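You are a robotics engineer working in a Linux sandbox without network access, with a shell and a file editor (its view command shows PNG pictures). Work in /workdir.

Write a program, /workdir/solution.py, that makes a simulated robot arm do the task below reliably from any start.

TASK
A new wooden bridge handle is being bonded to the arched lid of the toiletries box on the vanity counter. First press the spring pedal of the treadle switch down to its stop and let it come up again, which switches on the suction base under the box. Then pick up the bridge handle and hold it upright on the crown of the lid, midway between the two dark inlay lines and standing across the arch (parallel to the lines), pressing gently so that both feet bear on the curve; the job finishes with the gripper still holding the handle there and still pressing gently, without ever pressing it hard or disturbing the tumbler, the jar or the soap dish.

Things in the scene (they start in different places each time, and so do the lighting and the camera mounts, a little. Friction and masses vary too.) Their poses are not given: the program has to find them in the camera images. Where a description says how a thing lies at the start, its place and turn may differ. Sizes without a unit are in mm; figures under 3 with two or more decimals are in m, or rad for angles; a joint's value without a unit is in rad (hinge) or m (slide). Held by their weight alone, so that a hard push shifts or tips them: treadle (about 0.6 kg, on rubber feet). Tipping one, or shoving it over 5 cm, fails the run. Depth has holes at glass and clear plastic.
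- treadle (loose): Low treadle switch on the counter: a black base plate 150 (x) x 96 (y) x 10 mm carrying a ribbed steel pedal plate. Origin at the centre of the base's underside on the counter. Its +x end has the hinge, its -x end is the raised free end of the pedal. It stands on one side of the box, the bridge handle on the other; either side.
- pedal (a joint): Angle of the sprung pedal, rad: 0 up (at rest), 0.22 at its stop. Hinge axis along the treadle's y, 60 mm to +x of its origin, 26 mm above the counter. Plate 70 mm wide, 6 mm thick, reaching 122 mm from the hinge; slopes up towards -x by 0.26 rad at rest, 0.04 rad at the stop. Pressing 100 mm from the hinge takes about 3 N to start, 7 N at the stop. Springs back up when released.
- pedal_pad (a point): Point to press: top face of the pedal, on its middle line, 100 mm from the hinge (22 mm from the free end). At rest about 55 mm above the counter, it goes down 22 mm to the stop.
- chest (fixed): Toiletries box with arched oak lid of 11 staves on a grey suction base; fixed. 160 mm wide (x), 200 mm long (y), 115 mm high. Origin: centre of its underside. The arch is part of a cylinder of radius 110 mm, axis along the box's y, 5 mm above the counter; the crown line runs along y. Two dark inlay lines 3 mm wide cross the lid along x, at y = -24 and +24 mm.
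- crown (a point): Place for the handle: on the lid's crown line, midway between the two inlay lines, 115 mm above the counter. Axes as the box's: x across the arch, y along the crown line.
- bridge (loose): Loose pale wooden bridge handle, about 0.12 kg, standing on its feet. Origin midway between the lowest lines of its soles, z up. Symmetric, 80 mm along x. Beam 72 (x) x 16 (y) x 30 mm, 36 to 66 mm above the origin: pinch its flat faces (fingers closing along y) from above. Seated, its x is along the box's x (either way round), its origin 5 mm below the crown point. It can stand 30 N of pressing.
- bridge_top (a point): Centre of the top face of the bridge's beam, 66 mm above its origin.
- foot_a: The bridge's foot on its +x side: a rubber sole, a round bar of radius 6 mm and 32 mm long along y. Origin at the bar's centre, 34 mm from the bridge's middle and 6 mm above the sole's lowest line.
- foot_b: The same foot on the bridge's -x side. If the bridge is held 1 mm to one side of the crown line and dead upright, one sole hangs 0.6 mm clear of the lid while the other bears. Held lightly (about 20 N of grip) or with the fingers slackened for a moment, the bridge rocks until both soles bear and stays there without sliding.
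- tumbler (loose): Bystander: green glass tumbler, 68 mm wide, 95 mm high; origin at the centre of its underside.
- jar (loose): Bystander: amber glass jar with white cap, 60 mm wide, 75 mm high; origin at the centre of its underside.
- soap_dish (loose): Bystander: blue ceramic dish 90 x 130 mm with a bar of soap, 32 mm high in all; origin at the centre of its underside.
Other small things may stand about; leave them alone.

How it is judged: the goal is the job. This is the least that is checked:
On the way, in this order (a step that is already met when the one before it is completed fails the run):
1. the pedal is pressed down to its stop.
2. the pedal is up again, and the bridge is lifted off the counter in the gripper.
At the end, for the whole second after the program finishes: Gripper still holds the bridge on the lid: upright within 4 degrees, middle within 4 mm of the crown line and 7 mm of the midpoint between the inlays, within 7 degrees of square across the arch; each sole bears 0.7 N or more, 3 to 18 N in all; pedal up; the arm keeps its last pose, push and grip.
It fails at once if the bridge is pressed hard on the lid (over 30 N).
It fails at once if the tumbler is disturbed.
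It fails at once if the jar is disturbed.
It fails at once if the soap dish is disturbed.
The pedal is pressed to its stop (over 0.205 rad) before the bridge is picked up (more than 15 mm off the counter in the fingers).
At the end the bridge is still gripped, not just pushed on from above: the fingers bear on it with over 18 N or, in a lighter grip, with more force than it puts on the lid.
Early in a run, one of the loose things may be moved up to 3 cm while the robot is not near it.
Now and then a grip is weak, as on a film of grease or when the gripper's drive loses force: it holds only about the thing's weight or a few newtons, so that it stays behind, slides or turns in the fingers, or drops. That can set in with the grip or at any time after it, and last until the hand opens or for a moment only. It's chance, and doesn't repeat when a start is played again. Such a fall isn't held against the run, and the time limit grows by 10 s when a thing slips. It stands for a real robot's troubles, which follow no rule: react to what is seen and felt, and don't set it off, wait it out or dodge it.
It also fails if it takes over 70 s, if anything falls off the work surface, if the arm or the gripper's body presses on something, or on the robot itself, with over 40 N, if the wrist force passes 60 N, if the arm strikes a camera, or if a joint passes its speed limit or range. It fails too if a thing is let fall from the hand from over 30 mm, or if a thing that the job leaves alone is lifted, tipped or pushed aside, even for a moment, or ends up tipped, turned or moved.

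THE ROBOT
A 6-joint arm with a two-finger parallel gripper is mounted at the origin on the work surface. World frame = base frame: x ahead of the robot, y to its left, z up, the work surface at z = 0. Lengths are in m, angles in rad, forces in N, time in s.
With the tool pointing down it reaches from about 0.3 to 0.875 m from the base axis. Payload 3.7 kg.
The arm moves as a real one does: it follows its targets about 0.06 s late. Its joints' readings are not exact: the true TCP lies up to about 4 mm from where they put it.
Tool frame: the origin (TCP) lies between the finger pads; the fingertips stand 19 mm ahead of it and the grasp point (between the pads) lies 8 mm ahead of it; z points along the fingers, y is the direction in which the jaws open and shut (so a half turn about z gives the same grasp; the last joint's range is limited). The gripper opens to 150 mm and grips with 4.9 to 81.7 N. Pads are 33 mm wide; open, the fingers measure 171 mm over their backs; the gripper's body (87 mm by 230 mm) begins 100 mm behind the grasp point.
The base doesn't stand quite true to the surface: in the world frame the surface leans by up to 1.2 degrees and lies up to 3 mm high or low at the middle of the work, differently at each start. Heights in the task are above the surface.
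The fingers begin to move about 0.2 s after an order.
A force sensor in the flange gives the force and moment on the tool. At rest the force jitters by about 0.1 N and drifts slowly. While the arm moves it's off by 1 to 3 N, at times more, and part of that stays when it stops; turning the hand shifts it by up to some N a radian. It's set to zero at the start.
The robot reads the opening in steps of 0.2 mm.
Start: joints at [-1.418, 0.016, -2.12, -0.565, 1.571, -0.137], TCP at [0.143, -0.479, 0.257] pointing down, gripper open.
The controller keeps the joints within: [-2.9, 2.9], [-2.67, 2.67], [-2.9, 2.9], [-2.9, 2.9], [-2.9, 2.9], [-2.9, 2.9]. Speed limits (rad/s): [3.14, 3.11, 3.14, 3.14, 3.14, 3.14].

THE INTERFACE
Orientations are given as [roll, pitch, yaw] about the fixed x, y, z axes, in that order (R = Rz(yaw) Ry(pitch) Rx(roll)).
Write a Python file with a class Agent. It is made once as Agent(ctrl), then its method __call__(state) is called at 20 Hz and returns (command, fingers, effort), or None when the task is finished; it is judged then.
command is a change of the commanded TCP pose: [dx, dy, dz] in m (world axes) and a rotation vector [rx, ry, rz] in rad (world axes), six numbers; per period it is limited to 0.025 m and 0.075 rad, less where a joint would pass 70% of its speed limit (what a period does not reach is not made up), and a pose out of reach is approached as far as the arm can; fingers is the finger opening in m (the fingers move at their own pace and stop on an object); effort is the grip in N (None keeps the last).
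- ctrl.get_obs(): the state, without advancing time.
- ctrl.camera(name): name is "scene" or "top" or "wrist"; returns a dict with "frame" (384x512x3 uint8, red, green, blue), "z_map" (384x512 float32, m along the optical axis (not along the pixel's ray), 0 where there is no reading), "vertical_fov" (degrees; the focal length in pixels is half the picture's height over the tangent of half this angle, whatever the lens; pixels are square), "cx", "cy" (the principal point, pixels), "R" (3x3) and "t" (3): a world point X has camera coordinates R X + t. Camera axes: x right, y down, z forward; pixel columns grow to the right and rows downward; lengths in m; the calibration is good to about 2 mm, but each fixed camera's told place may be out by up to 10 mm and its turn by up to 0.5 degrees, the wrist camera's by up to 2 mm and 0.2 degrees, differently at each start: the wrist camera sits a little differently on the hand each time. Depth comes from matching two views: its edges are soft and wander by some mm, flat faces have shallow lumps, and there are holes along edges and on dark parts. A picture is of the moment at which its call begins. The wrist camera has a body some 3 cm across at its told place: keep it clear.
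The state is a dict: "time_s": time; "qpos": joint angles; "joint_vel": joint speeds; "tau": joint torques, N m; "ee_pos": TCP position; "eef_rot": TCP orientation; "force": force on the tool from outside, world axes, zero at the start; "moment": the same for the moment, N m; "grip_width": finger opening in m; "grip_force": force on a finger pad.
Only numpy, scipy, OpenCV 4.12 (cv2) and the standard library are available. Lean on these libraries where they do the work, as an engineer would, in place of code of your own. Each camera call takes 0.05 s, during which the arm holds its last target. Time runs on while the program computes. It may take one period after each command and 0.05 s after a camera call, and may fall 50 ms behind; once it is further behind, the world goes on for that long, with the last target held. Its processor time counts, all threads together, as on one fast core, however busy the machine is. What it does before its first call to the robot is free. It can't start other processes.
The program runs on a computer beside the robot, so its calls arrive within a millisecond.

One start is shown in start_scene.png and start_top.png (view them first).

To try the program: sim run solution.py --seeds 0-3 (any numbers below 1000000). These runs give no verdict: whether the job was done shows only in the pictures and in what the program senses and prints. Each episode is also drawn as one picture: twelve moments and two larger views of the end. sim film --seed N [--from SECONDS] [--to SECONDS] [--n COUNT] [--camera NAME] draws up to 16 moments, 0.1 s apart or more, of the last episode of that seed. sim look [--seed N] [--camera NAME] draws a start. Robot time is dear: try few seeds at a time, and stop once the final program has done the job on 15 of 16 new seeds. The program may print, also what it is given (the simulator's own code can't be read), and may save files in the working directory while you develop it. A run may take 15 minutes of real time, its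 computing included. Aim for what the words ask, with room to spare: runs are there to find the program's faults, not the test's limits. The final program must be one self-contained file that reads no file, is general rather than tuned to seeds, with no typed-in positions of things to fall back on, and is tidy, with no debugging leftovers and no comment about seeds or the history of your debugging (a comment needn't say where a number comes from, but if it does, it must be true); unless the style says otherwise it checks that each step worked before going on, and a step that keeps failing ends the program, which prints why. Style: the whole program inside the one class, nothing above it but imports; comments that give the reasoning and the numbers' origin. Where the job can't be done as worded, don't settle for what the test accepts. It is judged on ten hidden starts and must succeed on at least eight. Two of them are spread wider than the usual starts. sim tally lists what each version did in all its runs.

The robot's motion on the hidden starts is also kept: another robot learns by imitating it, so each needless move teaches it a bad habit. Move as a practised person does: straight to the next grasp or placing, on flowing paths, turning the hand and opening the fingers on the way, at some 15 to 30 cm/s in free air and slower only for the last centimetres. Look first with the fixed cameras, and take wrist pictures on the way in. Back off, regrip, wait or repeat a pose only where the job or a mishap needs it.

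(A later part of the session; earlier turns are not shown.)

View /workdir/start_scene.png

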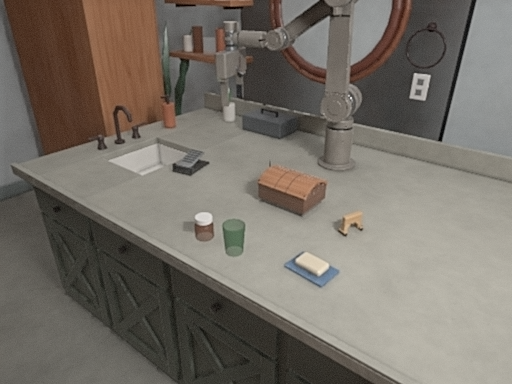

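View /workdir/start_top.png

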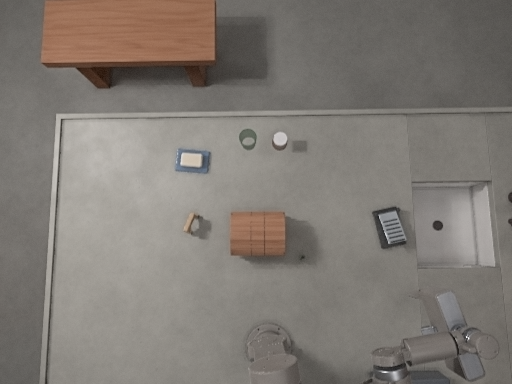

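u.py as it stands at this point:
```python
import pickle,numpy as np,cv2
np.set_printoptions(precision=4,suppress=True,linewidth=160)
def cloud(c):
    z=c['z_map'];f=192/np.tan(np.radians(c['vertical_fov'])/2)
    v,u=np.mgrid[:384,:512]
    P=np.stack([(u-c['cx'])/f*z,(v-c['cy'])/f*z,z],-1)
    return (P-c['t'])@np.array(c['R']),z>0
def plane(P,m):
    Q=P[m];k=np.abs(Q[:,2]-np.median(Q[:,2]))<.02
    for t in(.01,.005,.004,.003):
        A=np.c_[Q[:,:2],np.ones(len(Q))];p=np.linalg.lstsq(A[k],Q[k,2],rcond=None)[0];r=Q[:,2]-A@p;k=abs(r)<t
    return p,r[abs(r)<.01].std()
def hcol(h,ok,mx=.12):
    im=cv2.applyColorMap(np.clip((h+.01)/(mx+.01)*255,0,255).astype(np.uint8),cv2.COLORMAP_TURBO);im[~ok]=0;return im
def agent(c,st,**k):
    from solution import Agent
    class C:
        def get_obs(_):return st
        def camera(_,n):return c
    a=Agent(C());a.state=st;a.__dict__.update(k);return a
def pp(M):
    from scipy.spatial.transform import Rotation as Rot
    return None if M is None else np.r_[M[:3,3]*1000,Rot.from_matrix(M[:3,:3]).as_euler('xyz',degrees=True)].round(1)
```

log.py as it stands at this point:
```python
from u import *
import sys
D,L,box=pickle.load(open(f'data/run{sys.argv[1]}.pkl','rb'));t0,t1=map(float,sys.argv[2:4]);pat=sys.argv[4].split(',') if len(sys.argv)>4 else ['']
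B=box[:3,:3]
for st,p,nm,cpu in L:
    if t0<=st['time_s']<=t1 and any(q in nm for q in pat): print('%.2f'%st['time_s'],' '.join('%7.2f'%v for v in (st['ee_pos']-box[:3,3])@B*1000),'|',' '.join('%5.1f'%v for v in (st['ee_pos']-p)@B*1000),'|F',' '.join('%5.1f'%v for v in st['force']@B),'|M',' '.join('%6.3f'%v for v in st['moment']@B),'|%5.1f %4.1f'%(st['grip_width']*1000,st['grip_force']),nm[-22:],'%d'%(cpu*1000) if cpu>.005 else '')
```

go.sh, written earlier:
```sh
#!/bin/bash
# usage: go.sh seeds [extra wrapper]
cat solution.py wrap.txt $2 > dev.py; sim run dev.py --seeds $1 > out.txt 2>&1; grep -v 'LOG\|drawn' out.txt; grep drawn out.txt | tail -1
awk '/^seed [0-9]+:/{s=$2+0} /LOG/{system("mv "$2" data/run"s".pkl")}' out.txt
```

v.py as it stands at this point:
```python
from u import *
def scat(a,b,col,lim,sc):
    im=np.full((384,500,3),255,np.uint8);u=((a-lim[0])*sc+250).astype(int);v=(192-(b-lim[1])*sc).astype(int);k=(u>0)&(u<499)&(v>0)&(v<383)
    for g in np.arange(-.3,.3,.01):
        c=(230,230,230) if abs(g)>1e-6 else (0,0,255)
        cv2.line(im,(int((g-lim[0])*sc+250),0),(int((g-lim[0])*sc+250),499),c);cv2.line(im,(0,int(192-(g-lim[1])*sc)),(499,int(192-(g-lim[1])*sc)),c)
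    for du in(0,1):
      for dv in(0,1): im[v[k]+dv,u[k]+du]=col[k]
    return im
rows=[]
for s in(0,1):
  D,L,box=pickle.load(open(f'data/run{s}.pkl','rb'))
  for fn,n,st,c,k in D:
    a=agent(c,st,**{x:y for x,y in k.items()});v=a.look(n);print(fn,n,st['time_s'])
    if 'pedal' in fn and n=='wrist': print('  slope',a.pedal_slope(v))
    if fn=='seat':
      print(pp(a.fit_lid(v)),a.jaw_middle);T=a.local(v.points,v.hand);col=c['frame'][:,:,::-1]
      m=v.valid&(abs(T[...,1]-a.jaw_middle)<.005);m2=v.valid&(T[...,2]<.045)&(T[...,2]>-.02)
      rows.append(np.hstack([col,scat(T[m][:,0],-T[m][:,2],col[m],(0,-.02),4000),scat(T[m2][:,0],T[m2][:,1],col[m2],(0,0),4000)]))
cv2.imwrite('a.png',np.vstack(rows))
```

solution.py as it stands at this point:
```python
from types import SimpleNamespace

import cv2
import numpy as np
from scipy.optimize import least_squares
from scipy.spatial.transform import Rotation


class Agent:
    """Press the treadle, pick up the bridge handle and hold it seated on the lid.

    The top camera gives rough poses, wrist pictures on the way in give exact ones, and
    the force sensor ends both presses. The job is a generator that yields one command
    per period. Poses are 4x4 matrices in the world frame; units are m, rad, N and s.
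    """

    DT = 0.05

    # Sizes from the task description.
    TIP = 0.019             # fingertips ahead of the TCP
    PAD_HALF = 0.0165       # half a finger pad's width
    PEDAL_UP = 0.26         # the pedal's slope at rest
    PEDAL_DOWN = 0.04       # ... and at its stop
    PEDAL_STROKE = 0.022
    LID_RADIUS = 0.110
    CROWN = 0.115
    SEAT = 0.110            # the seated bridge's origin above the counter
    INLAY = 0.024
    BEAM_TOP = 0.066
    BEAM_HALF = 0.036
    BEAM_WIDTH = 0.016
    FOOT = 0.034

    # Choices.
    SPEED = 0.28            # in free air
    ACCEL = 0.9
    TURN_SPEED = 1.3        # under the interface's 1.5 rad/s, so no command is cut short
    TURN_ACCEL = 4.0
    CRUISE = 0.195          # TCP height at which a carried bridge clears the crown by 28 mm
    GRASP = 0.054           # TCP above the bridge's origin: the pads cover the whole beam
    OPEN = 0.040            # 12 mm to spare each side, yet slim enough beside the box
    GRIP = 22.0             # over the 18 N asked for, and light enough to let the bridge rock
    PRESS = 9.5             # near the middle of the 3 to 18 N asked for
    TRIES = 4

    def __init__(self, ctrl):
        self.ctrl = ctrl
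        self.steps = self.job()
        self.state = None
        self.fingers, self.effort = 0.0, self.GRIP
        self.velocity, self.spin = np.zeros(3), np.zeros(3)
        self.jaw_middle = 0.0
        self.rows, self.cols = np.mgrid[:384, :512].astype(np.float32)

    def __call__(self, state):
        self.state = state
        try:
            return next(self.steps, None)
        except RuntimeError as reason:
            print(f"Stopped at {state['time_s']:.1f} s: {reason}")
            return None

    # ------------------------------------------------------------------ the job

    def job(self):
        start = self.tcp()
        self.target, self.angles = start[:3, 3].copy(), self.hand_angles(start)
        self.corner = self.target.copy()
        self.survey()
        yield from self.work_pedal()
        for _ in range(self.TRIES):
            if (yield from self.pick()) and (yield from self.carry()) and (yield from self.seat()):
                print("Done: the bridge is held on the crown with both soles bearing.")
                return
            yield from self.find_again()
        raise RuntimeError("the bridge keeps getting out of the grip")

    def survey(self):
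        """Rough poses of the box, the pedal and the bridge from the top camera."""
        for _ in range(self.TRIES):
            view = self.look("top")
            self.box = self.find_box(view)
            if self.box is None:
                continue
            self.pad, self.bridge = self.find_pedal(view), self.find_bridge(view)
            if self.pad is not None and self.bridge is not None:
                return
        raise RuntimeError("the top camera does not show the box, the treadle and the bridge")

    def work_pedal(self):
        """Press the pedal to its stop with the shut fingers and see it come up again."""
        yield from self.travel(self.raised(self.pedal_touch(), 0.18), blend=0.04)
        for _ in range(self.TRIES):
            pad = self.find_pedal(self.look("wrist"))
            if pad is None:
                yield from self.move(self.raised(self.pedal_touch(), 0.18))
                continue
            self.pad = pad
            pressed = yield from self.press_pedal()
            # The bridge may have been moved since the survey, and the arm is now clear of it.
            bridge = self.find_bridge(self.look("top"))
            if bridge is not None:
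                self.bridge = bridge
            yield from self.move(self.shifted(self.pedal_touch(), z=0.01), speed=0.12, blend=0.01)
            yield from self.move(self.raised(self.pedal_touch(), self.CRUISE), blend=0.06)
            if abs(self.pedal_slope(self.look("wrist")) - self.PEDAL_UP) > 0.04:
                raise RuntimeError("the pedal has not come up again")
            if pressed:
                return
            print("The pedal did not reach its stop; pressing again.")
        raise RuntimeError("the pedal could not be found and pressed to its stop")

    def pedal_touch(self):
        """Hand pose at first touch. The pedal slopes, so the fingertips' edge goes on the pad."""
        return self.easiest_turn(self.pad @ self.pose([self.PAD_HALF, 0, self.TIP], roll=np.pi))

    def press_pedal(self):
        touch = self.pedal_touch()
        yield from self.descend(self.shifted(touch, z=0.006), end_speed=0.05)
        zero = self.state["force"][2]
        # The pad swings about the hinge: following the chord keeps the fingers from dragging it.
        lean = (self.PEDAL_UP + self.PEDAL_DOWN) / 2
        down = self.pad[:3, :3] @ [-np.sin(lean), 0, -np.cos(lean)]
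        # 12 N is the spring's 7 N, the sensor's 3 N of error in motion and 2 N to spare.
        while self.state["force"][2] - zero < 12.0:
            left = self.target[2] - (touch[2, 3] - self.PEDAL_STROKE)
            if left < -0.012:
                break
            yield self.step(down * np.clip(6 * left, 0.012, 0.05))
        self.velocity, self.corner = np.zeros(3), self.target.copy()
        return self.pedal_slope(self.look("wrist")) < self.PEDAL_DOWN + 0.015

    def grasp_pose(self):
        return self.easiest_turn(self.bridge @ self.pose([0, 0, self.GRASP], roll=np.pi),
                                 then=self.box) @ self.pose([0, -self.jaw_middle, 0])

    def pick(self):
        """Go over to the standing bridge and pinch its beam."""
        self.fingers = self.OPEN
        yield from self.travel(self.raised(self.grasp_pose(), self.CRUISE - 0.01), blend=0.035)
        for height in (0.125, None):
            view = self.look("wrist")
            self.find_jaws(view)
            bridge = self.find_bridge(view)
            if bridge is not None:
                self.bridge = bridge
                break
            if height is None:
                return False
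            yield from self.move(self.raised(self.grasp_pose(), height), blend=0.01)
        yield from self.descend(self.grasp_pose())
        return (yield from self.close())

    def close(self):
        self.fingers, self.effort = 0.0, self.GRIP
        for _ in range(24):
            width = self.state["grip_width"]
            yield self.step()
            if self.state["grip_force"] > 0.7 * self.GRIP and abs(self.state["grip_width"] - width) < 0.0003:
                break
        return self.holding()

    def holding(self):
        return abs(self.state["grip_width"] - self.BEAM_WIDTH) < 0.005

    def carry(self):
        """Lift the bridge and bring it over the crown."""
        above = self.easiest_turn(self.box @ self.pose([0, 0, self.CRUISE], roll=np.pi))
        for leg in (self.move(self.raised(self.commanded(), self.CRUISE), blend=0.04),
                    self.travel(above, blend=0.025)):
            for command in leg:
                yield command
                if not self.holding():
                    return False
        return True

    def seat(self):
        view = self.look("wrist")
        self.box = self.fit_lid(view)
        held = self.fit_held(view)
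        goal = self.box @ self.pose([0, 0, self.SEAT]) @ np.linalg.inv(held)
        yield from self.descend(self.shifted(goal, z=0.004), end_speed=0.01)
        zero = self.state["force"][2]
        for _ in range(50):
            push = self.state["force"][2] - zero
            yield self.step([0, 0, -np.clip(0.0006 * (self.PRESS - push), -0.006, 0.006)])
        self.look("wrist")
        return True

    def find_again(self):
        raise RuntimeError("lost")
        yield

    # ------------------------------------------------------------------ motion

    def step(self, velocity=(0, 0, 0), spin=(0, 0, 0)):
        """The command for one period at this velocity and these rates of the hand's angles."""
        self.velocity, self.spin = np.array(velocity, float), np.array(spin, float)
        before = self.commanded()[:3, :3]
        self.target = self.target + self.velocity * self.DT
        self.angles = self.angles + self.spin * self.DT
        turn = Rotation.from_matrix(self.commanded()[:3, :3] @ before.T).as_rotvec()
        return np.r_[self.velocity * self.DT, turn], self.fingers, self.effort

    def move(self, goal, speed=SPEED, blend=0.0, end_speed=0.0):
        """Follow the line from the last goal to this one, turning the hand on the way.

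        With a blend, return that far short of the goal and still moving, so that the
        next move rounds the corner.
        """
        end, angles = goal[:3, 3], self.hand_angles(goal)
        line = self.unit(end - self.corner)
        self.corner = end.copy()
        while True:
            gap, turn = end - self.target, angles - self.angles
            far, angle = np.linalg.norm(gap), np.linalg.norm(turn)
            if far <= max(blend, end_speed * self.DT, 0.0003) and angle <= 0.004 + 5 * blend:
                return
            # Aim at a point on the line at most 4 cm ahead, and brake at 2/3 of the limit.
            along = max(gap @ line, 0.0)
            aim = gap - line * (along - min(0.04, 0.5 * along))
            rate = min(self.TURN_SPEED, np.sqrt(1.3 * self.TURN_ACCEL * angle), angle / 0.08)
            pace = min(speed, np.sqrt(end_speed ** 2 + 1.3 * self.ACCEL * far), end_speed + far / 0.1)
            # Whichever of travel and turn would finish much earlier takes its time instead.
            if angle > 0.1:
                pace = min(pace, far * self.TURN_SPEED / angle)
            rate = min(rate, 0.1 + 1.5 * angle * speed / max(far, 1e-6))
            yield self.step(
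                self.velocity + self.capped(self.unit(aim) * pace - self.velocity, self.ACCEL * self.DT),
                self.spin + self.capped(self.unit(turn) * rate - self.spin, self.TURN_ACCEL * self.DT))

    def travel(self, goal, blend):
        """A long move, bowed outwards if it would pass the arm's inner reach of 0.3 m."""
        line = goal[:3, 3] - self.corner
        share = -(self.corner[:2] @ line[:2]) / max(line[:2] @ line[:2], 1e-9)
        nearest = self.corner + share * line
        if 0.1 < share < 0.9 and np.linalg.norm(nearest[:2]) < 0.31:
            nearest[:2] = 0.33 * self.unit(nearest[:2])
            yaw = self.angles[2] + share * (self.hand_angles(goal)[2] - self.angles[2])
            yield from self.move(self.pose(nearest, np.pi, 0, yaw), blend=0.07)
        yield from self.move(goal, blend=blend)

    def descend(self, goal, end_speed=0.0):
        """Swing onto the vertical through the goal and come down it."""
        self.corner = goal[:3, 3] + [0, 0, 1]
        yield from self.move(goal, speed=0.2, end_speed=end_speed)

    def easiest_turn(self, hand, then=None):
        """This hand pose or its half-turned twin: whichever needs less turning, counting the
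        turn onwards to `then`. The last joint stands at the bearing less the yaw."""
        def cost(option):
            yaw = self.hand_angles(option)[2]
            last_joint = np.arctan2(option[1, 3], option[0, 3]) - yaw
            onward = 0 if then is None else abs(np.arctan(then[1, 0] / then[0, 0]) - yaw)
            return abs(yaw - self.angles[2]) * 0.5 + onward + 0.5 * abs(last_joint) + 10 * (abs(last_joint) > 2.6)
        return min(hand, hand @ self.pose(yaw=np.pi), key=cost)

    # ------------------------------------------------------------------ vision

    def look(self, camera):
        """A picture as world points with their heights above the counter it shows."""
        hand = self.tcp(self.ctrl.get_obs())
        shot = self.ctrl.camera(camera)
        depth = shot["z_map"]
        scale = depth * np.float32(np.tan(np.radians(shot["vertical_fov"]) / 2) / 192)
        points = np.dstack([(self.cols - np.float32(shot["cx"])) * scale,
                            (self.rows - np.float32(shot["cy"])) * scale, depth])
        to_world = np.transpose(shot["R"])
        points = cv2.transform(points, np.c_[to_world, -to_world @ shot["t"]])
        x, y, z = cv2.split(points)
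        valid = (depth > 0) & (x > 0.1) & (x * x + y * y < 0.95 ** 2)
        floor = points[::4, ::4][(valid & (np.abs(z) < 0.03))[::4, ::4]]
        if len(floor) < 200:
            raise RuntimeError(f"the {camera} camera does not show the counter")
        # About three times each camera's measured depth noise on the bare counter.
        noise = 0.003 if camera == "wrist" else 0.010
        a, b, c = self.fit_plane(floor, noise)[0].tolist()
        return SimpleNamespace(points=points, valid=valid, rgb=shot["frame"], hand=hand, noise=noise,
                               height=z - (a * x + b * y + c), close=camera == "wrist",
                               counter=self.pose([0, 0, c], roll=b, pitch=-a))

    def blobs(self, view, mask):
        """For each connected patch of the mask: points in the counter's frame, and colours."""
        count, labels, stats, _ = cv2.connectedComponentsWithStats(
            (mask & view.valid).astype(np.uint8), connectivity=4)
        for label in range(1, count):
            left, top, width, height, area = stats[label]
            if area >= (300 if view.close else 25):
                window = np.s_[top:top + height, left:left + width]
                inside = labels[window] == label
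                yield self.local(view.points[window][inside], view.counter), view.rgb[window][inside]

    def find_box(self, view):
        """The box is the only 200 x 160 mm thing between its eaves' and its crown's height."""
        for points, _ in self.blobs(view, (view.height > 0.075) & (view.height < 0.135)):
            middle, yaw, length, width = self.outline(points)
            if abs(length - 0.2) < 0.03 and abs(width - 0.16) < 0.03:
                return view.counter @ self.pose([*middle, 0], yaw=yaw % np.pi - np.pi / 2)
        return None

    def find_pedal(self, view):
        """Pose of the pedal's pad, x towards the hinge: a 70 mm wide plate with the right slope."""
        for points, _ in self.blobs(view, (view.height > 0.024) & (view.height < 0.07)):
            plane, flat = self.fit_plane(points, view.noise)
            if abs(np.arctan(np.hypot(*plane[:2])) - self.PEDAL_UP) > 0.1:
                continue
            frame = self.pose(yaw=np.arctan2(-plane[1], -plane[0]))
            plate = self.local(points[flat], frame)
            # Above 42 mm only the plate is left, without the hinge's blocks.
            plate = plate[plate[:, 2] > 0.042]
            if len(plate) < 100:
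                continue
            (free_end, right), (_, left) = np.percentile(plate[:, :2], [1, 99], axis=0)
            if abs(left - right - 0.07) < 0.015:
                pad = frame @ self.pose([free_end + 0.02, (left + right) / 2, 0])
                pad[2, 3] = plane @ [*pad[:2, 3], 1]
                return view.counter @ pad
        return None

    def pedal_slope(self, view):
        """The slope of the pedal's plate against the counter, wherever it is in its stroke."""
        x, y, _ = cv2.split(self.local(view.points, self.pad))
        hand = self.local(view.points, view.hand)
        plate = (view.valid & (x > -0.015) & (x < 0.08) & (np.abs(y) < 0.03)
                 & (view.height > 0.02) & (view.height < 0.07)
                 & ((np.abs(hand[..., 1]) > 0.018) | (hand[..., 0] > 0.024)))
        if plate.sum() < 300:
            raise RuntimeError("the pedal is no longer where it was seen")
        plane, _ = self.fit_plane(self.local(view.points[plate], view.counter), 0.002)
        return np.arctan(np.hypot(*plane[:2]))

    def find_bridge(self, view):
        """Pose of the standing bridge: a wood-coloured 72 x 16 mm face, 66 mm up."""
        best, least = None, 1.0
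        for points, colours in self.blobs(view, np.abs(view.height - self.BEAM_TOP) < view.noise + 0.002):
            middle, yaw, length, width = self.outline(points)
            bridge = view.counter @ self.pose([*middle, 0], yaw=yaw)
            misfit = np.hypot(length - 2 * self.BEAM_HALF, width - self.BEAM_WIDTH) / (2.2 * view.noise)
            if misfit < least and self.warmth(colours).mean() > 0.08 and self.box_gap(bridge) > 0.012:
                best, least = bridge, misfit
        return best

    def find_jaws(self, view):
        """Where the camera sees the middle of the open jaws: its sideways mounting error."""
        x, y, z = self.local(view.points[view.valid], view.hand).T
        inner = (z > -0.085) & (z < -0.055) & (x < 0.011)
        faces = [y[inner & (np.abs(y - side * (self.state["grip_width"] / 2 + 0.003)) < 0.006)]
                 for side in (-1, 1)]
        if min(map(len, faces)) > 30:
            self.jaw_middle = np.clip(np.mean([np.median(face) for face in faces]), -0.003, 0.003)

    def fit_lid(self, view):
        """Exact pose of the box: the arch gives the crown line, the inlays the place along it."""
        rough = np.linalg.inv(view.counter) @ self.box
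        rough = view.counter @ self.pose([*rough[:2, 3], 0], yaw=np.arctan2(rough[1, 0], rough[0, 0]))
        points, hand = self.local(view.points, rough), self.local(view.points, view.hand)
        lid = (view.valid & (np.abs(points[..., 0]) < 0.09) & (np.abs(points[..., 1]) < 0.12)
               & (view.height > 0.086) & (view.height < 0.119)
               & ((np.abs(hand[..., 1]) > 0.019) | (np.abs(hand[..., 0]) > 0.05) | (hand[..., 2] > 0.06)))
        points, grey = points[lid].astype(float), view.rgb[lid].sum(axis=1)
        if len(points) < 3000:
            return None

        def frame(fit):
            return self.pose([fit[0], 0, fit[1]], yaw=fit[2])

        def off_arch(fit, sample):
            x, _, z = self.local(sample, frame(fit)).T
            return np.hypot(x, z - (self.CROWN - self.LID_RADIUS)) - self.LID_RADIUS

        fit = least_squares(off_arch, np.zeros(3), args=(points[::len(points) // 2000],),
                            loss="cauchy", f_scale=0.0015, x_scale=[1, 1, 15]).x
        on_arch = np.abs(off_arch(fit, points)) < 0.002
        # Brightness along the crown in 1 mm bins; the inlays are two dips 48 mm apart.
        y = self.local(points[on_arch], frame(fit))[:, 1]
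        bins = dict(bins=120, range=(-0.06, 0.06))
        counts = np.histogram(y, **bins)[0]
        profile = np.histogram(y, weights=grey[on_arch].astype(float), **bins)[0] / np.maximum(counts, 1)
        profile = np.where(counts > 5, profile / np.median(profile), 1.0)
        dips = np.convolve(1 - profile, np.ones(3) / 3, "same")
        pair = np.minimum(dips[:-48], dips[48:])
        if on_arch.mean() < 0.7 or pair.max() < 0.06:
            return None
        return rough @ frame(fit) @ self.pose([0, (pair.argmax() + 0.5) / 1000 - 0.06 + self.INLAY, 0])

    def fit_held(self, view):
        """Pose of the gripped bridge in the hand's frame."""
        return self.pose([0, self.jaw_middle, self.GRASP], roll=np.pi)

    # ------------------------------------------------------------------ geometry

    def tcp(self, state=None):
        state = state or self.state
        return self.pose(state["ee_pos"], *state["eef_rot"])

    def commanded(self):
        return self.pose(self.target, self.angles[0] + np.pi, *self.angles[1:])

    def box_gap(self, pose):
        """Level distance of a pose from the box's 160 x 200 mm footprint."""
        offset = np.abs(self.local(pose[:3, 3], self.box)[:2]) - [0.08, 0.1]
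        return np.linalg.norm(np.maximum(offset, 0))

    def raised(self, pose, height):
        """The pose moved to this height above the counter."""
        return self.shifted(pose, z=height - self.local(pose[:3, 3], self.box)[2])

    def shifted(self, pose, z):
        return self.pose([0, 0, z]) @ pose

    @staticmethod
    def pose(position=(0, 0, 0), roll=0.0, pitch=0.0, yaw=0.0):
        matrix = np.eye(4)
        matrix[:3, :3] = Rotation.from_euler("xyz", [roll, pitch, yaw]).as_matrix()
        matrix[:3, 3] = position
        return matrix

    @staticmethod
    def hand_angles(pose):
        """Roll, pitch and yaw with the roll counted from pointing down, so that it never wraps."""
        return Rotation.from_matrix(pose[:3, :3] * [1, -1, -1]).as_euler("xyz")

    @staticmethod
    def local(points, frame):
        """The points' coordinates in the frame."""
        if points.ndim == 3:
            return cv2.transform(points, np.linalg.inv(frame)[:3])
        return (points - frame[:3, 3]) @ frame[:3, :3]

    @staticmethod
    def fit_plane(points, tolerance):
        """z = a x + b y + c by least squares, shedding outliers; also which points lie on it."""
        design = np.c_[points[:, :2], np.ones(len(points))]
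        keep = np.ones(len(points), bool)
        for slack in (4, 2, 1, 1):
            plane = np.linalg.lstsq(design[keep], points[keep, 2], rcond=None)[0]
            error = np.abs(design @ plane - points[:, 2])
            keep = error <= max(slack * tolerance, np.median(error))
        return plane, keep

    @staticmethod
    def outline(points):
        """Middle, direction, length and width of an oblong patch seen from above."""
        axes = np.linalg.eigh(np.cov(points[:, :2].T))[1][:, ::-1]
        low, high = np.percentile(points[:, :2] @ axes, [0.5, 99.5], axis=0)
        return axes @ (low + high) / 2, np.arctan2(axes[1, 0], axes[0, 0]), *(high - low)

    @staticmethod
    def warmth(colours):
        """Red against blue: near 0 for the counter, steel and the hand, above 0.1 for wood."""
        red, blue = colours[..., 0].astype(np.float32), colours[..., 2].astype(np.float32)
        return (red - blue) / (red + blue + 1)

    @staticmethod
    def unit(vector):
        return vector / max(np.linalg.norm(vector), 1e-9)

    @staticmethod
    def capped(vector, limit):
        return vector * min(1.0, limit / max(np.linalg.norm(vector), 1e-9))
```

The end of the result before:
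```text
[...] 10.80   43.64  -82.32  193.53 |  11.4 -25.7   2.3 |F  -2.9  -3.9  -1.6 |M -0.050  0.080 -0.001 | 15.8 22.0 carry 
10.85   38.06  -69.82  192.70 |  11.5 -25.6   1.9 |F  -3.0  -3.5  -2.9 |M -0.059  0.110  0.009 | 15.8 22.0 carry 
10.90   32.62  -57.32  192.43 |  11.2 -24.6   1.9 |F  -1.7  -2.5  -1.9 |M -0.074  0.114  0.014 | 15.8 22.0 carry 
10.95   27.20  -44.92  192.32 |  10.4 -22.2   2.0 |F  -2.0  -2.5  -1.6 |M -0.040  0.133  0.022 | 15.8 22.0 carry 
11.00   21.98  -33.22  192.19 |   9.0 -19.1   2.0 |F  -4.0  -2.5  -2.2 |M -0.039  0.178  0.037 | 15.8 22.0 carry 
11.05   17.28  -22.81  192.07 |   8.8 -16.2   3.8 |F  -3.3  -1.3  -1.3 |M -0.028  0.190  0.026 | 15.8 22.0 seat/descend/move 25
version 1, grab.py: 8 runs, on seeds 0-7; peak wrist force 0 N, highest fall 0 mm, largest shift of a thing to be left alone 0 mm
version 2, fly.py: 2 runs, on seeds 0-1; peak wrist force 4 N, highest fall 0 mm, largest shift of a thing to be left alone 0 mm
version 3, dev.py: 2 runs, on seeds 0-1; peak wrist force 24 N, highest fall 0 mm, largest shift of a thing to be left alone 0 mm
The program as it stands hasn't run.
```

```bash
cd /workdir; cat > ed.py <<'E'
import re
def put(name,new,src='solution.py'):
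    s=open(src).read()
    m=re.search(r'^    def %s\(.*?(?=^    (def |@|# ---)|\Z)'%name,s,re.S|re.M);assert m,name
    open(src,'w').write(s[:m.start()]+(new.strip('\n')+'\n\n' if new else '')+s[m.end():])
def rep(a,b,src='solution.py'):
    s=open(src).read();assert s.count(a)==1,(a,s.count(a));open(src,'w').write(s.replace(a,b))
E
cat > e1.py <<'E'
from ed import *
rep("CRUISE = 0.195          # TCP height at which a carried bridge clears the crown by 28 mm","CRUISE = 0.195          # TCP height at which a carried bridge clears the crown by 34 mm")
rep("GRASP = 0.054 ","GRASP = 0.046 ")
rep("    # Choices.\n","    # The force sensor's place behind the TCP, measured as moment over side force in contact.\n    SENSOR = 0.23\n\n    # Choices.\n")
put('work_pedal','''
    def work_pedal(self):
        """Press the pedal to its stop with the shut fingers and see it come up again."""
        yield from self.travel(self.raised(self.pedal_touch(), 0.18), blend=0.03)
        for attempt in range(self.TRIES):
            pad = self.find_pedal(self.look("wrist"))
            if pad is None:
                yield from self.move(self.raised(self.pedal_touch(), 0.18 + 0.03 * attempt))
                continue
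            self.pad = pad
            # 10 N is the spring's 7 N at the stop plus the moving sensor's 3 N of error.
            yield from self.press_pedal(10.0 + 3.0 * attempt)
            pressed = self.pedal_slope(self.look("wrist")) < self.PEDAL_DOWN + 0.012
            # The bridge may have been moved since the survey, and the arm is now clear of it.
            bridge = self.find_bridge(self.look("top"))
            if bridge is not None:
                self.bridge = bridge
            yield from self.move(self.raised(self.pedal_touch(), self.CRUISE - 0.01), blend=0.05)
            if abs(self.pedal_slope(self.look("wrist")) - self.PEDAL_UP) > 0.04:
                raise RuntimeError("the pedal has not come up again")
            if pressed:
                return
            print("The pedal did not reach its stop; pressing again.")
        raise RuntimeError("the pedal could not be found and pressed to its stop")
''')
put('press_pedal','''
    def press_pedal(self, push):
        touch = self.pedal_touch()
        yield from self.descend(self.shifted(touch, 0.003), end_speed=0.05)
        zero = self.state["force"][2]
        # The pad swings about the hinge: following the chord keeps the fingers from dragging it.
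        lean = (self.PEDAL_UP + self.PEDAL_DOWN) / 2
        down = self.pad[:3, :3] @ [-np.sin(lean), 0, -np.cos(lean)]
        while self.state["force"][2] - zero < push:
            left = self.state["ee_pos"][2] - (touch[2, 3] - self.PEDAL_STROKE)
            if touch[2, 3] - self.target[2] > self.PEDAL_STROKE + 0.012:
                break
            yield self.step(down * np.clip(4 * left, 0.009, 0.05))
        self.halt()
''')
put('grasp_pose','''
    def grasp_pose(self):
        over = self.bridge @ self.pose([0, 0, self.GRASP], roll=np.pi)
        return self.easiest_turn(over, then=self.box) @ self.pose([0, -self.jaw_middle, 0])
''')
put('pick','''
    def pick(self):
        """Go over to the standing bridge, pinch its beam and lift it clear of the counter."""
        self.fingers = self.OPEN
        yield from self.travel(self.raised(self.grasp_pose(), self.CRUISE - 0.01), blend=0.025)
        # If a finger hides part of the beam, all of it shows from 4 cm farther back.
        for back in (0.0, 0.04, None):
            view = self.look("wrist")
            self.find_jaws(view)
            bridge = self.find_bridge(view)
            if bridge is not None:
                break
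            if back is None:
                return False
            yield from self.move(self.raised(self.grasp_pose() @ self.pose([-back, 0, 0]), 0.16))
        self.bridge = bridge
        yield from self.descend(self.grasp_pose(), blend=0.003)
        yield from self.close(self.grasp_pose())
        for _ in range(self.TRIES):
            # Look once it is some 2 cm up, where a bridge that is sliding out has not far to fall.
            for command in self.move(self.raised(self.commanded(), self.CRUISE)):
                if not self.firm() or self.local(self.state["ee_pos"], self.bridge)[2] > self.GRASP + 0.015:
                    break
                yield command
            held = self.fit_held(self.look("wrist"))
            if held is None:
                return False
            if self.firm() and held[2, 3] < self.GRASP + 0.005 and abs(held[0, 2]) < 0.1:
                return True
            print("The grip is weak; setting the bridge down to grip it anew.")
            if self.holding():
                yield from self.lower(self.bridge, held)
            if not (yield from self.regrip()):
                return False
        raise RuntimeError("the gripper does not hold the bridge")
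''')
put('close','''
    def close(self, grasp):
        """Shut the fingers; the hand covers its last millimetres in the 0.2 s before they start."""
        self.fingers, self.effort = 0.0, self.GRIP
        yield from self.move(grasp)
        for _ in range(16):
            if self.firm():
                break
            yield self.step()

    def release(self, opening):
        self.fingers = opening
        for _ in range(20):
            yield self.step()
            if self.state["grip_width"] > opening - 0.004:
                return
        raise RuntimeError("the fingers do not open")

    def regrip(self):
        """Let go of the bridge where it stands, square the hand to it and grip it again."""
        yield from self.release(self.OPEN - 0.01)
        view = self.look("wrist")
        held = self.fit_held(view)
        if held is None:
            return False
        grasp = view.hand @ held @ self.pose([0, self.jaw_middle, self.GRASP], roll=np.pi)
        yield from self.move(grasp, speed=0.1, blend=0.002)
        yield from self.close(grasp)
        return self.holding()
''')
put('holding','''
    def holding(self):
        return abs(self.state["grip_width"] - self.BEAM_WIDTH) < 0.004

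    def firm(self):
        return self.holding() and self.state["grip_force"] > 0.85 * self.GRIP
''')
put('carry','''
    def carry(self):
        """Bring the lifted bridge over the crown."""
        above = self.easiest_turn(self.box @ self.pose([0, 0, self.CRUISE], roll=np.pi))
        for leg in (self.move(self.raised(self.commanded(), self.CRUISE), blend=0.04),
                    self.travel(above, blend=0.025)):
            for command in leg:
                yield command
                if not self.holding():
                    return False
        return True
''')
put('seat','''
    def seat(self):
        """Stand the bridge on the crown, load both soles and check the result in a picture."""
        view = self.look("wrist")
        for _ in range(self.TRIES + 1):
            box, held = self.fit_lid(view), self.fit_held(view)
            if held is None:
                return False
            if box is None:
                yield from self.move(self.easiest_turn(self.box @ self.pose([0, 0, self.CRUISE], roll=np.pi)))
                view = self.look("wrist")
                continue
            self.box = box
            zero = yield from self.lower(box @ self.pose([0, 0, self.SEAT]), held)
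            bearing = zero is not None and (yield from self.bear(zero, held))
            view = self.look("wrist")
            now = self.fit_held(view)
            if now is None:
                return False
            placed = np.linalg.inv(box) @ view.hand @ now
            if bearing and self.well_placed(placed):
                yield self.step()
                if self.firm() and abs(self.load(zero, held)[0][2] - self.PRESS) < 3.0:
                    return True
            print("The bridge is not seated firmly; setting it again.")
            if placed[2, 3] < self.SEAT + 0.003:
                # It stands on the lid, so the hand can open, which cures a weak grip.
                if not (yield from self.regrip()):
                    return False
                yield from self.move(self.shifted(self.commanded(), 0.006))
                view = self.look("wrist")
        raise RuntimeError("the bridge could not be seated on the crown")

    def well_placed(self, placed):
        """Within about 60 % of what the job allows: 4 and 7 mm, 4 degrees of tilt, 7 of turn."""
        return (abs(placed[0, 3]) < 0.0025 and abs(placed[1, 3]) < 0.004
                and placed[2, 2] > np.cos(np.radians(2.5)) and abs(placed[1, 0]) < np.radians(4))

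    def lower(self, place, held):
        """Lower the held bridge onto the place until it touches.

        Returns the sensor's reading just before the touch, or None if the grip gave way.
        """
        goal = min((place @ self.pose(yaw=yaw) @ np.linalg.inv(held) for yaw in (0, np.pi)),
                   key=lambda hand: -hand[:3, 1] @ self.commanded()[:3, 1])
        was_firm = self.firm()
        if self.target[2] > goal[2, 3] + 0.004:
            for command in self.descend(self.shifted(goal, 0.003), speed=0.09, end_speed=0.01):
                yield command
                if was_firm and not self.firm():
                    self.halt()
                    return None
        readings = [self.wrench()]
        zero = None
        while zero is None and self.target[2] > goal[2, 3] - 0.007:
            # The arm stands a millimetre or two off its target, so steer by where it really is.
            gap = goal[:3, 3] - self.state["ee_pos"]
            sink = np.clip(3 * (-gap[2] - 0.001), 0.004, 0.012)
            yield self.step([*self.capped(2 * gap[:2], 0.003), -sink])
            before = np.median(readings[-7:], axis=0)
            readings.append(self.wrench())
            if readings[-1][2] - before[2] > (1.5 if gap[2] > -0.002 else 3.0):
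                zero = before
        self.halt()
        return zero

    def bear(self, zero, held):
        """Give way to side force and rocking moment while the push builds up.

        With no moment about the point between the soles, they share the push equally.
        The contact is some 10 to 25 N/mm stiff; the gains take out under half of an error
        per period, which the arm's 0.06 s of lag allows.
        """
        touch, steady = self.state["ee_pos"][2], 0
        axes = self.box[:3, :3]
        for _ in range(100):
            force, moment = self.load(zero, held)
            if not self.firm() or touch - self.state["ee_pos"][2] > 0.003:
                break
            # A moment of 0.3 times push times foot distance means a 35 : 65 share.
            even = abs(moment[1]) < 0.3 * force[2] * self.FOOT
            steady = steady + 1 if even and abs(force[2] - self.PRESS) < 1.2 else 0
            if steady == 6:
                self.halt()
                return True
            slide = axes @ np.clip(0.0004 * (force - [0, 0, self.PRESS]), -0.004, 0.004)
            rock = axes[:, 1] * np.clip(0.08 * moment[1], -0.03, 0.03)
            lever = -self.commanded()[:3, :3] @ held[:3, 3]
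            pitch_axis = [-np.sin(self.angles[2]), np.cos(self.angles[2]), 0]
            yield self.step(slide + np.cross(rock, lever), [0, rock @ pitch_axis, 0])
        self.halt()
        return False

    def wrench(self):
        return np.r_[self.state["force"], self.state["moment"]]

    def load(self, zero, held):
        """The lid's force on the bridge and its moment about the bridge's origin, in box axes."""
        force, moment = np.split(self.wrench() - zero, 2)
        lever = self.tcp()[:3, :3] @ (held[:3, 3] + [0, 0, self.SENSOR])
        return force @ self.box[:3, :3], (moment - np.cross(lever, force)) @ self.box[:3, :3]
''')
put('move','''
    def halt(self):
        """Let the next move start from rest at the present target."""
        self.velocity, self.spin, self.corner = np.zeros(3), np.zeros(3), self.target.copy()

    def move(self, goal, speed=SPEED, blend=0.0, end_speed=0.0):
        """Follow the line from the last goal to this one, turning the hand on the way.

        With a blend, return that far short of the goal and still moving. The next move
        brakes onto its own line while it speeds up along it, which rounds the corner.
        """
        end, angles = goal[:3, 3], self.hand_angles(goal)
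        start = self.corner if np.linalg.norm(end - self.corner) > 0.005 else self.target
        line = self.unit(end - start)
        self.corner = end.copy()
        while True:
            gap, turn = end - self.target, angles - self.angles
            along, angle = gap @ line, np.linalg.norm(turn)
            aside = gap - along * line
            off = np.linalg.norm(aside)
            if np.linalg.norm(gap) <= max(blend, end_speed * self.DT, 0.0004) and angle <= 0.003 + 4 * blend:
                return
            sideways = self.braking(off, self.SPEED, self.ACCEL)
            pace = min(speed, np.sqrt(self.SPEED ** 2 - 0.8 * sideways ** 2),
                       np.hypot(end_speed, self.braking(abs(along), speed, self.ACCEL)))
            # Arrive no sooner than the hand is turned and on the line, and spread a small
            # turn over most of the way.
            needed = max(angle / self.TURN_SPEED, 0.15 + 2 * np.sqrt(off / self.ACCEL) if off > 0.001 else 0)
            pace = min(pace, abs(along) / max(needed, self.DT))
            rate = min(self.braking(angle, self.TURN_SPEED, self.TURN_ACCEL),
                       0.1 + 1.5 * angle * self.SPEED / max(abs(along), 1e-6))
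            change = np.sign(along) * pace * line + sideways * self.unit(aside) - self.velocity
            forward = (change @ line) * line
            limit = self.ACCEL * self.DT
            yield self.step(
                self.velocity + self.capped(forward, limit) + self.capped(change - forward, 1.5 * limit),
                self.spin + self.capped(self.unit(turn) * rate - self.spin, self.TURN_ACCEL * self.DT))

    @staticmethod
    def braking(distance, speed, accel):
        """The speed from which 2/3 of the acceleration stops in the distance, eased at the end."""
        return min(speed, np.sqrt(4 / 3 * accel * distance), distance / 0.08)
''')
put('descend','''
    def descend(self, goal, speed=0.2, blend=0.0, end_speed=0.0):
        """Swing onto the vertical through the goal and come down it."""
        self.corner = goal[:3, 3] + [0, 0, 1]
        yield from self.move(goal, speed, blend, end_speed)
''')
put('fit_held','''
    def fit_held(self, view):
        """Pose, in the hand's frame, of the bridge between the fingers.

        The pads leave it free only in their own plane, where the beam's top gives its
        height and tilt, and the end of that face nearer the camera its place along the beam.
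        """
        hand = self.local(view.points, view.hand)
        x, y, z = cv2.split(hand)
        strip = hand[view.valid & (np.abs(y - self.jaw_middle) < 0.004) & (np.abs(x) < 0.07)
                     & (z > -0.06) & (z < 0.035)][:, ::2].astype(float)
        if len(strip) < 200:
            return None
        # The top is the line, at any tilt up to 50 degrees, that gathers the most points.
        votes = []
        for tilt in np.radians(np.arange(-50, 51, 2)):
            counts, edges = np.histogram(strip @ [-np.sin(tilt), np.cos(tilt)], 200, (-0.1, 0.1))
            counts = np.convolve(counts, np.ones(3), "same")
            votes.append((counts.max(), tilt, edges[counts.argmax()] + 0.0005))
        _, tilt, level = max(votes)
        for _ in range(2):
            top = strip[np.abs(strip @ [-np.sin(tilt), np.cos(tilt)] - level) < 0.002]
            slope, height = np.polyfit(*top.T, 1)
            tilt, level = np.arctan(slope), height / np.hypot(1, slope)
        along, down = np.array([np.cos(tilt), np.sin(tilt)]), np.array([-np.sin(tilt), np.cos(tilt)])
        far_end, near_end = np.percentile(top @ along, [1, 99.5])
        if len(top) < 200 or not 0.04 < near_end - far_end < 0.08:
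            return None
        x, z = (near_end - self.BEAM_HALF) * along + (level + self.BEAM_TOP) * down
        return self.pose([x, self.jaw_middle, z], roll=np.pi, pitch=-tilt)
''')
E
python3 e1.py; cat > rock.txt <<'E'
    def bear(s, zero, held):
        ok = yield from super().bear(zero, held)
        axes=s.box[:3,:3]
        def show(tag):
            f,m=s.load(zero,held); print(tag,'%.2f'%np.degrees(s.angles[1]),f.round(1),m.round(3),'cop %.1f'%(-m[1]/f[2]*1000))
        for tag,r,fx,n in (('rock+',.02,0,20),('side',0,2,15),('side',0,-2,15),('rock-',-.02,0,40),('side',0,2,15),('side',0,-2,15)):
            for i in range(n):
                f,m=s.load(zero,held)
                rock=axes[:,1]*r; lever=-s.commanded()[:3,:3]@held[:3,3]
                yield s.step(axes@(0.0004*(f-[fx,0,9.5]))+np.cross(rock,lever),[0,r,0])
                if i%5==4: show(tag)
        return (yield from super().bear(zero, held))
E
cat > v.py <<'E'
from u import *
for s in(0,1):
  D,L,box=pickle.load(open(f'data/run{s}.pkl','rb'))
  for fn,n,st,c,k in D:
    a=agent(c,st,**k);v=a.look(n)
    if fn=='seat':
      h=a.fit_held(v);B=a.local(v.points[v.valid],v.hand@h);m=(abs(B[:,1])<.005)&(B[:,0]>.02)&(B[:,0]<.05)
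      print(pp(h),np.median(B[m&(B[:,2]>.04)&(B[:,2]<.06),0]),np.percentile(B[m&(abs(B[:,2]-.015)<.002),0],98))
E
python3 v.py; ./go.sh 2 rock.txt; python3 log.py 2 0 70 seat | head -48
```

```text
[ -1.2  -0.6  59.8 180.   -0.9   0. ] 0.036504110021494604 0.04089714668464242
[ -1.2  -0.6  59.7 180.   -0.8   0. ] 0.03635257431320431 0.04099671401808493
[ -2.   -2.5  55.1 180.   -0.3   0. ] 0.03637727899247889 0.04087596324172265
[ -1.9  -2.5  55.2 180.   -0.1   0. ] 0.03632867361409106 0.04075459166095928
seed 2: ran (41.6 s)
  peaks (forces smoothed over 0.04 s; joint_speed as a share of its limit): {'wrist_N': 53.85, 'joint_speed': 0.45}
  printed:
    rock+ -1.73 [1.7 0.1 9. ] [-0.1   -0.301 -0.017] cop 33.5
    rock+ -1.45 [ 1.1 -0.7  9.4] [-0.08  -0.452 -0.046] cop 48.1
    rock+ -1.16 [ 0.2 -0.8  9.1] [ 0.003 -0.496 -0.021] cop 54.2
    rock+ -0.87 [2.  0.2 5.9] [-0.037 -0.302 -0.021] cop 51.4
    side -0.87 [-1.1 -0.8  8.8] [-0.061 -0.416 -0.042] cop 47.1
    side -0.87 [-0.4 -0.5  9.3] [-0.073 -0.414 -0.021] cop 44.8
    side -0.87 [1.5 0.1 8.3] [-0.086 -0.312 -0.019] cop 37.7
    side -0.87 [1.4 0.2 8.7] [-0.105 -0.351 -0.01 ] cop 40.5
    side -0.87 [-0.2 -0.3 10.9] [-0.037 -0.406 -0.028] cop 37.4
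    side -0.87 [-1.1 -0.7 10.7] [ 0.028 -0.425 -0.054] cop 39.8
    rock- -1.16 [-1.1  0.2  8.6] [-0.052 -0.341 -0.044] cop 39.5
    rock- -1.45 [1.1 1.4 6.9] [-0.102 -0.11  -0.031] cop 16.1
    rock- -1.73 [1.6 0.6 7.1] [ 0.031 -0.16  -0.001] cop 22.4
    rock- -2.02 [3.2 0.9 6. ] [ 0.034 -0.037 -0.016] cop 6.2
    rock- -2.31 [3.3 0.9 6.7] [ 0.011 -0.069 -0.026] cop 10.3
    rock- -2.59 [3.9 0.7 5.2] [ 0.09  -0.089 -0.006] cop 17.0
    rock- -2.88 [2.8 0.1 7. ] [ 0.137 -0.216 -0.014] cop 30.7
    rock- -3.17 [3.2 0.4 6.9] [ 0.091 -0.194 -0.043] cop 28.3
    side -3.17 [ 1.4 -0.4  9.3] [ 0.085 -0.281 -0.047] cop 30.1
    side -3.17 [1.7 0.1 8.9] [ 0.003 -0.294 -0.063] cop 33.1
    side -3.17 [2.2 0.3 8.5] [ 0.004 -0.238 -0.064] cop 27.9
    side -3.17 [ 0.8 -0.4 10.9] [ 0.154 -0.408 -0.055] cop 37.4
    side -3.17 [ 0.4 -0.6 10.3] [ 0.133 -0.391 -0.059] cop 38.1
    side -3.17 [ 1.4 -0.2  7. ] [ 0.171 -0.382 -0.034] cop 54.4
    The bridge is not seated firmly; setting it again.
    rock+ -3.99 [ 2.5 -1.   8.2] [ 0.059 -0.716 -0.132] cop 87.2
    rock+ -3.70 [ 2.9 -1.2  8.2] [ 0.01  -0.594 -0.165] cop 72.2
    rock+ -3.41 [ 2.  -0.8  8.1] [ 0.044 -0.751 -0.158] cop 92.2
    rock+ -3.13 [ 0.7 -0.7  9.1] [ 0.031 -0.758 -0.119] cop 82.9
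    side -3.13 [ 1.7 -0.2  7.7] [ 0.004 -0.677 -0.121] cop 88.0
    side -3.13 [ 1.8 -0.3  7.5] [ 0.037 -0.647 -0.117] cop 86.2
    side -3.13 [ 1.6 -0.5  7.6] [ 0.065 -0.685 -0.129] cop 89.9
    side -3.13 [ 0.7 -0.4  8.4] [ 0.076 -0.699 -0.136] cop 82.7
    side -3.13 [-0.7 -0.5 10.8] [ 0.017 -0.735 -0.137] cop 68.3
    side -3.13 [-1.4 -0.4 10.9] [-0.017 -0.743 -0.16 ] cop 68.3
    rock- -3.41 [-1.1 -0.   9.1] [-0.039 -0.315 -0.074] cop 34.7
    rock- -3.70 [-0.1  1.3  8.9] [-0.133  0.052 -0.121] cop -5.9
    rock- -3.99 [0.3 0.6 9.4] [-0.071  0.36  -0.119] cop -38.2
    rock- -4.27 [ 0.9  0.1 10.1] [ 0.01   0.657 -0.02 ] cop -64.9
    rock- -4.56 [ 0.4  0.2 10.2] [-0.068  0.657 -0.008] cop -64.3
    rock- -4.85 [0.8 0.4 9.9] [-0.116  0.689 -0.019] cop -69.4
    rock- -5.13 [ 0.4  0.8 10.2] [-0.235  0.58  -0.065] cop -56.7
    rock- -5.42 [ 0.9  0.3 10.3] [-0.118  0.658 -0.049] cop -64.1
    side -5.42 [ 1.7  0.4 10.4] [-0.124  0.678 -0.06 ] cop -65.0
    side -5.42 [ 1.6  0.3 10.2] [-0.109  0.662 -0.034] cop -64.8
    side -5.42 [2.1 0.4 9.8] [-0.124  0.669 -0.037] cop -68.2
    side -5.42 [1.9 0.4 9.5] [-0.116  0.609 -0.048] cop -64.3
    side -5.42 [-0.8 -0.8 11.6] [-0.123  0.552 -0.032] cop -47.6
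    side -5.42 [-1.4 -1.  12.7] [-0.174  0.623 -0.025] cop -49.2
    Done: the bridge is held on the crown with both soles bearing.
1 run
seed 2 drawn, picture: /workdir/pics/film_13_2.png
12.30    8.82  -27.68  191.36 |   4.2 -18.2  -8.4 |F  -0.2   2.0  -1.1 |M  0.081  0.017 -0.010 | 15.8 22.0 seat/lower 30
12.40    7.25  -14.54  190.98 |   4.2 -10.5  -4.3 |F  -0.2   1.1  -0.1 |M -0.049 -0.049 -0.001 | 15.8 22.0 seat/lower 
12.45    6.28  -10.59  189.49 |   4.2  -9.7  -1.3 |F  -0.1   0.5  -0.1 |M -0.106 -0.012 -0.028 | 15.8 22.0 seat/lower 
12.50    5.18   -5.38  186.40 |   3.5  -5.6   0.1 |F   0.7   1.0  -0.4 |M  0.074  0.003 -0.004 | 15.8 22.0 seat/lower 
12.55    3.72   -1.75  181.47 |   2.2  -2.4  -0.3 |F  -0.3   1.8  -1.2 |M  0.126  0.033 -0.002 | 15.8 22.0 seat/lower 
12.60    2.68   -0.33  176.03 |   1.2  -1.1  -1.2 |F  -1.1   1.2  -1.7 |M  0.055  0.045 -0.009 | 15.8 22.0 seat/lower 
12.65    2.29   -0.16  170.91 |   0.8  -0.9  -1.8 |F  -0.6   1.4  -0.6 |M -0.004  0.037 -0.008 | 15.8 22.0 seat/lower 
12.70    2.24   -0.29  166.22 |   0.8  -1.0  -2.0 |F  -0.2   0.8  -0.3 |M -0.029  0.012 -0.012 | 15.8 22.0 seat/lower 
12.75    2.30   -0.35  161.76 |   0.9  -1.0  -2.0 |F  -0.0   2.2  -0.7 |M -0.030  0.005 -0.015 | 15.8 22.0 seat/lower 
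12.80    2.59   -0.39  157.55 |   1.1  -1.0  -4.0 |F   0.6   0.0  10.9 |M -0.475 -0.185  0.031 | 15.8 22.0 seat/lower 
12.85    4.69    0.16  155.92 |   3.2  -0.4  -4.9 |F -16.7  -6.6  39.2 |M -2.212  3.506 -0.138 | 15.8 21.9 seat/lower 
12.90    5.95    0.50  155.09 |   4.7  -0.1  -5.5 |F -15.3  -6.6  38.9 |M -2.171  3.157 -0.102 | 15.8 21.9 seat/lower 
12.95    6.36    0.59  154.82 |   5.2   0.0  -5.6 |F -14.6  -7.3  37.9 |M -2.169  3.149 -0.119 | 15.8 21.9 seat/lower 
13.00    6.39    0.61  154.85 |   5.4   0.1  -5.4 |F -11.3  -5.5  32.9 |M -1.790  2.412 -0.087 | 15.8 21.9 seat/lower 
13.05    6.40    0.62  154.86 |   5.5   0.1  -5.2 |F -11.0  -5.0  32.7 |M -1.738  2.324 -0.074 | 15.8 21.9 seat/lower 
13.10    6.37    0.59  154.84 |   5.7   0.0  -5.0 |F -10.6  -5.1  32.8 |M -1.740  2.214 -0.064 | 15.8 21.9 seat/lower 
13.15    6.36    0.60  154.85 |   5.8   0.1  -4.8 |F -10.0  -5.1  32.6 |M -1.713  2.120 -0.066 | 15.8 21.9 seat/lower 
13.20    6.35    0.57  154.85 |   6.0   0.0  -4.6 |F  -9.8  -5.0  32.3 |M -1.688  2.023 -0.068 | 15.8 21.9 seat/lower 
13.25    6.33    0.57  154.86 |   6.1   0.0  -4.4 |F  -9.6  -5.0  32.7 |M -1.674  1.925 -0.072 | 15.8 21.9 seat/lower 
13.30    6.33    0.56  154.85 |   6.2   0.0  -4.2 |F  -9.2  -5.0  32.6 |M -1.678  1.861 -0.049 | 15.8 21.9 seat/lower 
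13.35    6.33    0.58  154.85 |   6.4   0.1  -4.0 |F -10.0  -5.7  34.1 |M -1.769  2.098 -0.056 | 15.8 21.9 seat/lower 
13.40    6.32    0.57  154.81 |   6.4   0.1  -3.9 |F -10.3  -5.9  36.0 |M -1.834  2.225 -0.054 | 15.8 21.9 seat/bear/bear 
13.45    6.33    0.54  154.80 |   6.4   0.1  -3.8 |F -11.1  -6.1  36.7 |M -1.865  2.312 -0.068 | 15.8 21.9 seat/bear/bear 
13.50    6.35    0.55  154.80 |   6.5   0.1  -3.7 |F -12.1  -6.5  38.3 |M -2.015  2.640 -0.063 | 15.8 21.9 seat/bear/bear 
13.55    6.35    0.57  154.78 |   6.5   0.1  -3.7 |F -12.6  -6.6  38.7 |M -2.044  2.723 -0.060 | 15.8 21.9 seat/bear/bear 
13.60    6.39    0.54  154.78 |   6.6   0.2  -3.6 |F -12.1  -6.5  38.5 |M -1.960  2.584 -0.070 | 15.8 21.9 seat/bear/bear 
13.65    6.37    0.54  154.76 |   6.7   0.2  -3.5 |F -11.7  -6.0  38.4 |M -1.960  2.541 -0.059 | 15.8 21.9 seat/bear/bear 
13.70    6.38    0.53  154.74 |   6.7   0.2  -3.5 |F -11.2  -5.9  37.8 |M -1.880  2.398 -0.060 | 15.8 21.9 seat/bear/bear 
13.75    6.41    0.53  154.75 |   6.8   0.2  -3.4 |F -12.1  -5.9  39.2 |M -1.930  2.580 -0.053 | 15.8 21.9 seat/bear/bear 
13.80    6.39    0.54  154.74 |   6.8   0.2  -3.4 |F -12.4  -6.2  39.4 |M -1.939  2.677 -0.064 | 15.8 21.9 seat/bear/bear 
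13.85    6.41    0.51  154.71 |   6.9   0.2  -3.3 |F -11.3  -6.2  38.9 |M -1.871  2.405 -0.080 | 15.8 21.9 seat/bear/bear 
13.90    6.42    0.50  154.69 |   6.9   0.2  -3.2 |F  -9.5  -5.0  37.2 |M -1.712  2.006 -0.036 | 15.8 21.9 seat/bear/bear 
13.95    6.43    0.51  154.70 |   6.9   0.2  -3.2 |F -11.9  -5.8  39.6 |M -1.885  2.512 -0.064 | 15.8 21.9 seat/bear/bear 
14.00    6.46    0.51  154.68 |   7.0   0.2  -3.2 |F -12.8  -6.4  40.5 |M -1.978  2.778 -0.047 | 15.8 21.9 seat/bear/bear 
14.05    6.46    0.50  154.68 |   7.0   0.2  -3.1 |F -11.3  -5.4  39.1 |M -1.832  2.429 -0.049 | 15.8 21.9 seat/bear/bear 
14.10    6.46    0.50  154.67 |   7.1   0.3  -3.1 |F -11.3  -5.6  39.8 |M -1.819  2.437 -0.051 | 15.8 21.9 seat/bear/bear 
14.15    6.47    0.51  154.66 |   7.1   0.3  -3.0 |F -12.0  -5.7  40.3 |M -1.872  2.539 -0.053 | 15.8 21.9 seat/bear/bear 
14.20    6.46    0.50  154.65 |   7.2   0.3  -3.0 |F -12.1  -5.9  40.2 |M -1.878  2.578 -0.055 | 15.8 21.9 seat/bear/bear 
14.25    6.46    0.52  154.67 |   7.2   0.3  -3.0 |F -11.5  -5.4  40.1 |M -1.826  2.513 -0.024 | 15.8 21.9 seat/bear/bear 
14.30    6.48    0.47  154.65 |   7.2   0.3  -2.9 |F -10.5  -4.9  39.2 |M -1.718  2.211 -0.055 | 15.8 21.9 seat/bear/bear 
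14.35    6.49    0.48  154.64 |   7.3   0.3  -2.9 |F -11.6  -5.6  40.4 |M -1.845  2.414 -0.049 | 15.8 21.9 seat/bear/bear 
14.40    6.48    0.49  154.63 |   7.3   0.3  -2.9 |F -11.8  -5.8  40.5 |M -1.899  2.510 -0.071 | 15.8 21.9 seat/bear/bear 
14.45    6.48    0.48  154.62 |   7.3   0.3  -2.8 |F -11.2  -5.4  40.4 |M -1.841  2.393 -0.055 | 15.8 21.9 seat/bear/bear 
14.50    6.47    0.48  154.63 |   7.3   0.3  -2.8 |F -11.1  -5.8  40.4 |M -1.840  2.355 -0.071 | 15.8 21.9 seat/bear/bear 
14.55    6.49    0.48  154.61 |   7.4   0.3  -2.8 |F -10.8  -5.3  39.6 |M -1.774  2.181 -0.065 | 15.8 21.9 seat/bear/bear 
14.60    6.50    0.47  154.60 |   7.4   0.3  -2.7 |F -11.2  -5.5  40.5 |M -1.858  2.359 -0.057 | 15.8 21.9 seat/bear/bear 
14.65    6.50    0.46  154.59 |   7.4   0.3  -2.7 |F  -9.7  -5.0  39.8 |M -1.706  2.024 -0.042 | 15.8 21.9 seat/bear/bear 
14.70    6.51    0.46  154.56 |   7.5   0.3  -2.7 |F -10.9  -5.4  40.9 |M -1.819  2.268 -0.061 | 15.8 21.9 seat/bear/bear 
Traceback (most recent call last):
  File "/workdir/log.py", line 6, in <module>
    if t0<=st['time_s']<=t1 and any(q in nm for q in pat): print('%.2f'%st['time_s'],' '.join('%7.2f'%v for v in (st['ee_pos']-box[:3,3])@B*1000),'|',' '.join('%5.1f'%v for v in (st['ee_pos']-p)@B*1000),'|F',' '.join('%5.1f'%v for v in st['force']@B),'|M',' '.join('%6.3f'%v for v in st['moment']@B),'|%5.1f %4.1f'%(st['grip_width']*1000,st['grip_force']),nm[-22:],'%d'%(cpu*1000) if cpu>.005 else '')
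                                                           ~~~~~^^^^^^^^^^^^^^^^^^^^^^^^^^^^^^^^^^^^^^^^^^^^^^^^^^^^^^^^^^^^^^^^^^^^^^^^^^^^^^^^^^^^^^^^^^^^^^^^^^^^^^^^^^^^^^^^^^^^^^^^^^^^^^^^^^^^^^^^^^^^^^^^^^^^^^^^^^^^^^^^^^^^^^^^^^^^^^^^^^^^^^^^^^^^^^^^^^^^^^^^^^^^^^^^^^^^^^^^^^^^^^^^^^^^^^^^^^^^^^^^^^^^^^^^^^^^^^^^^^^^^^^^^^^^^^^^^^^^^^^^^^^^^^^^^^^^^^^^^^^^^^^^^^^^^^^^^^^^^^^^^^^^^^^^^^^^^^^^^
BrokenPipeError: [Errno 32] Broken pipe
```

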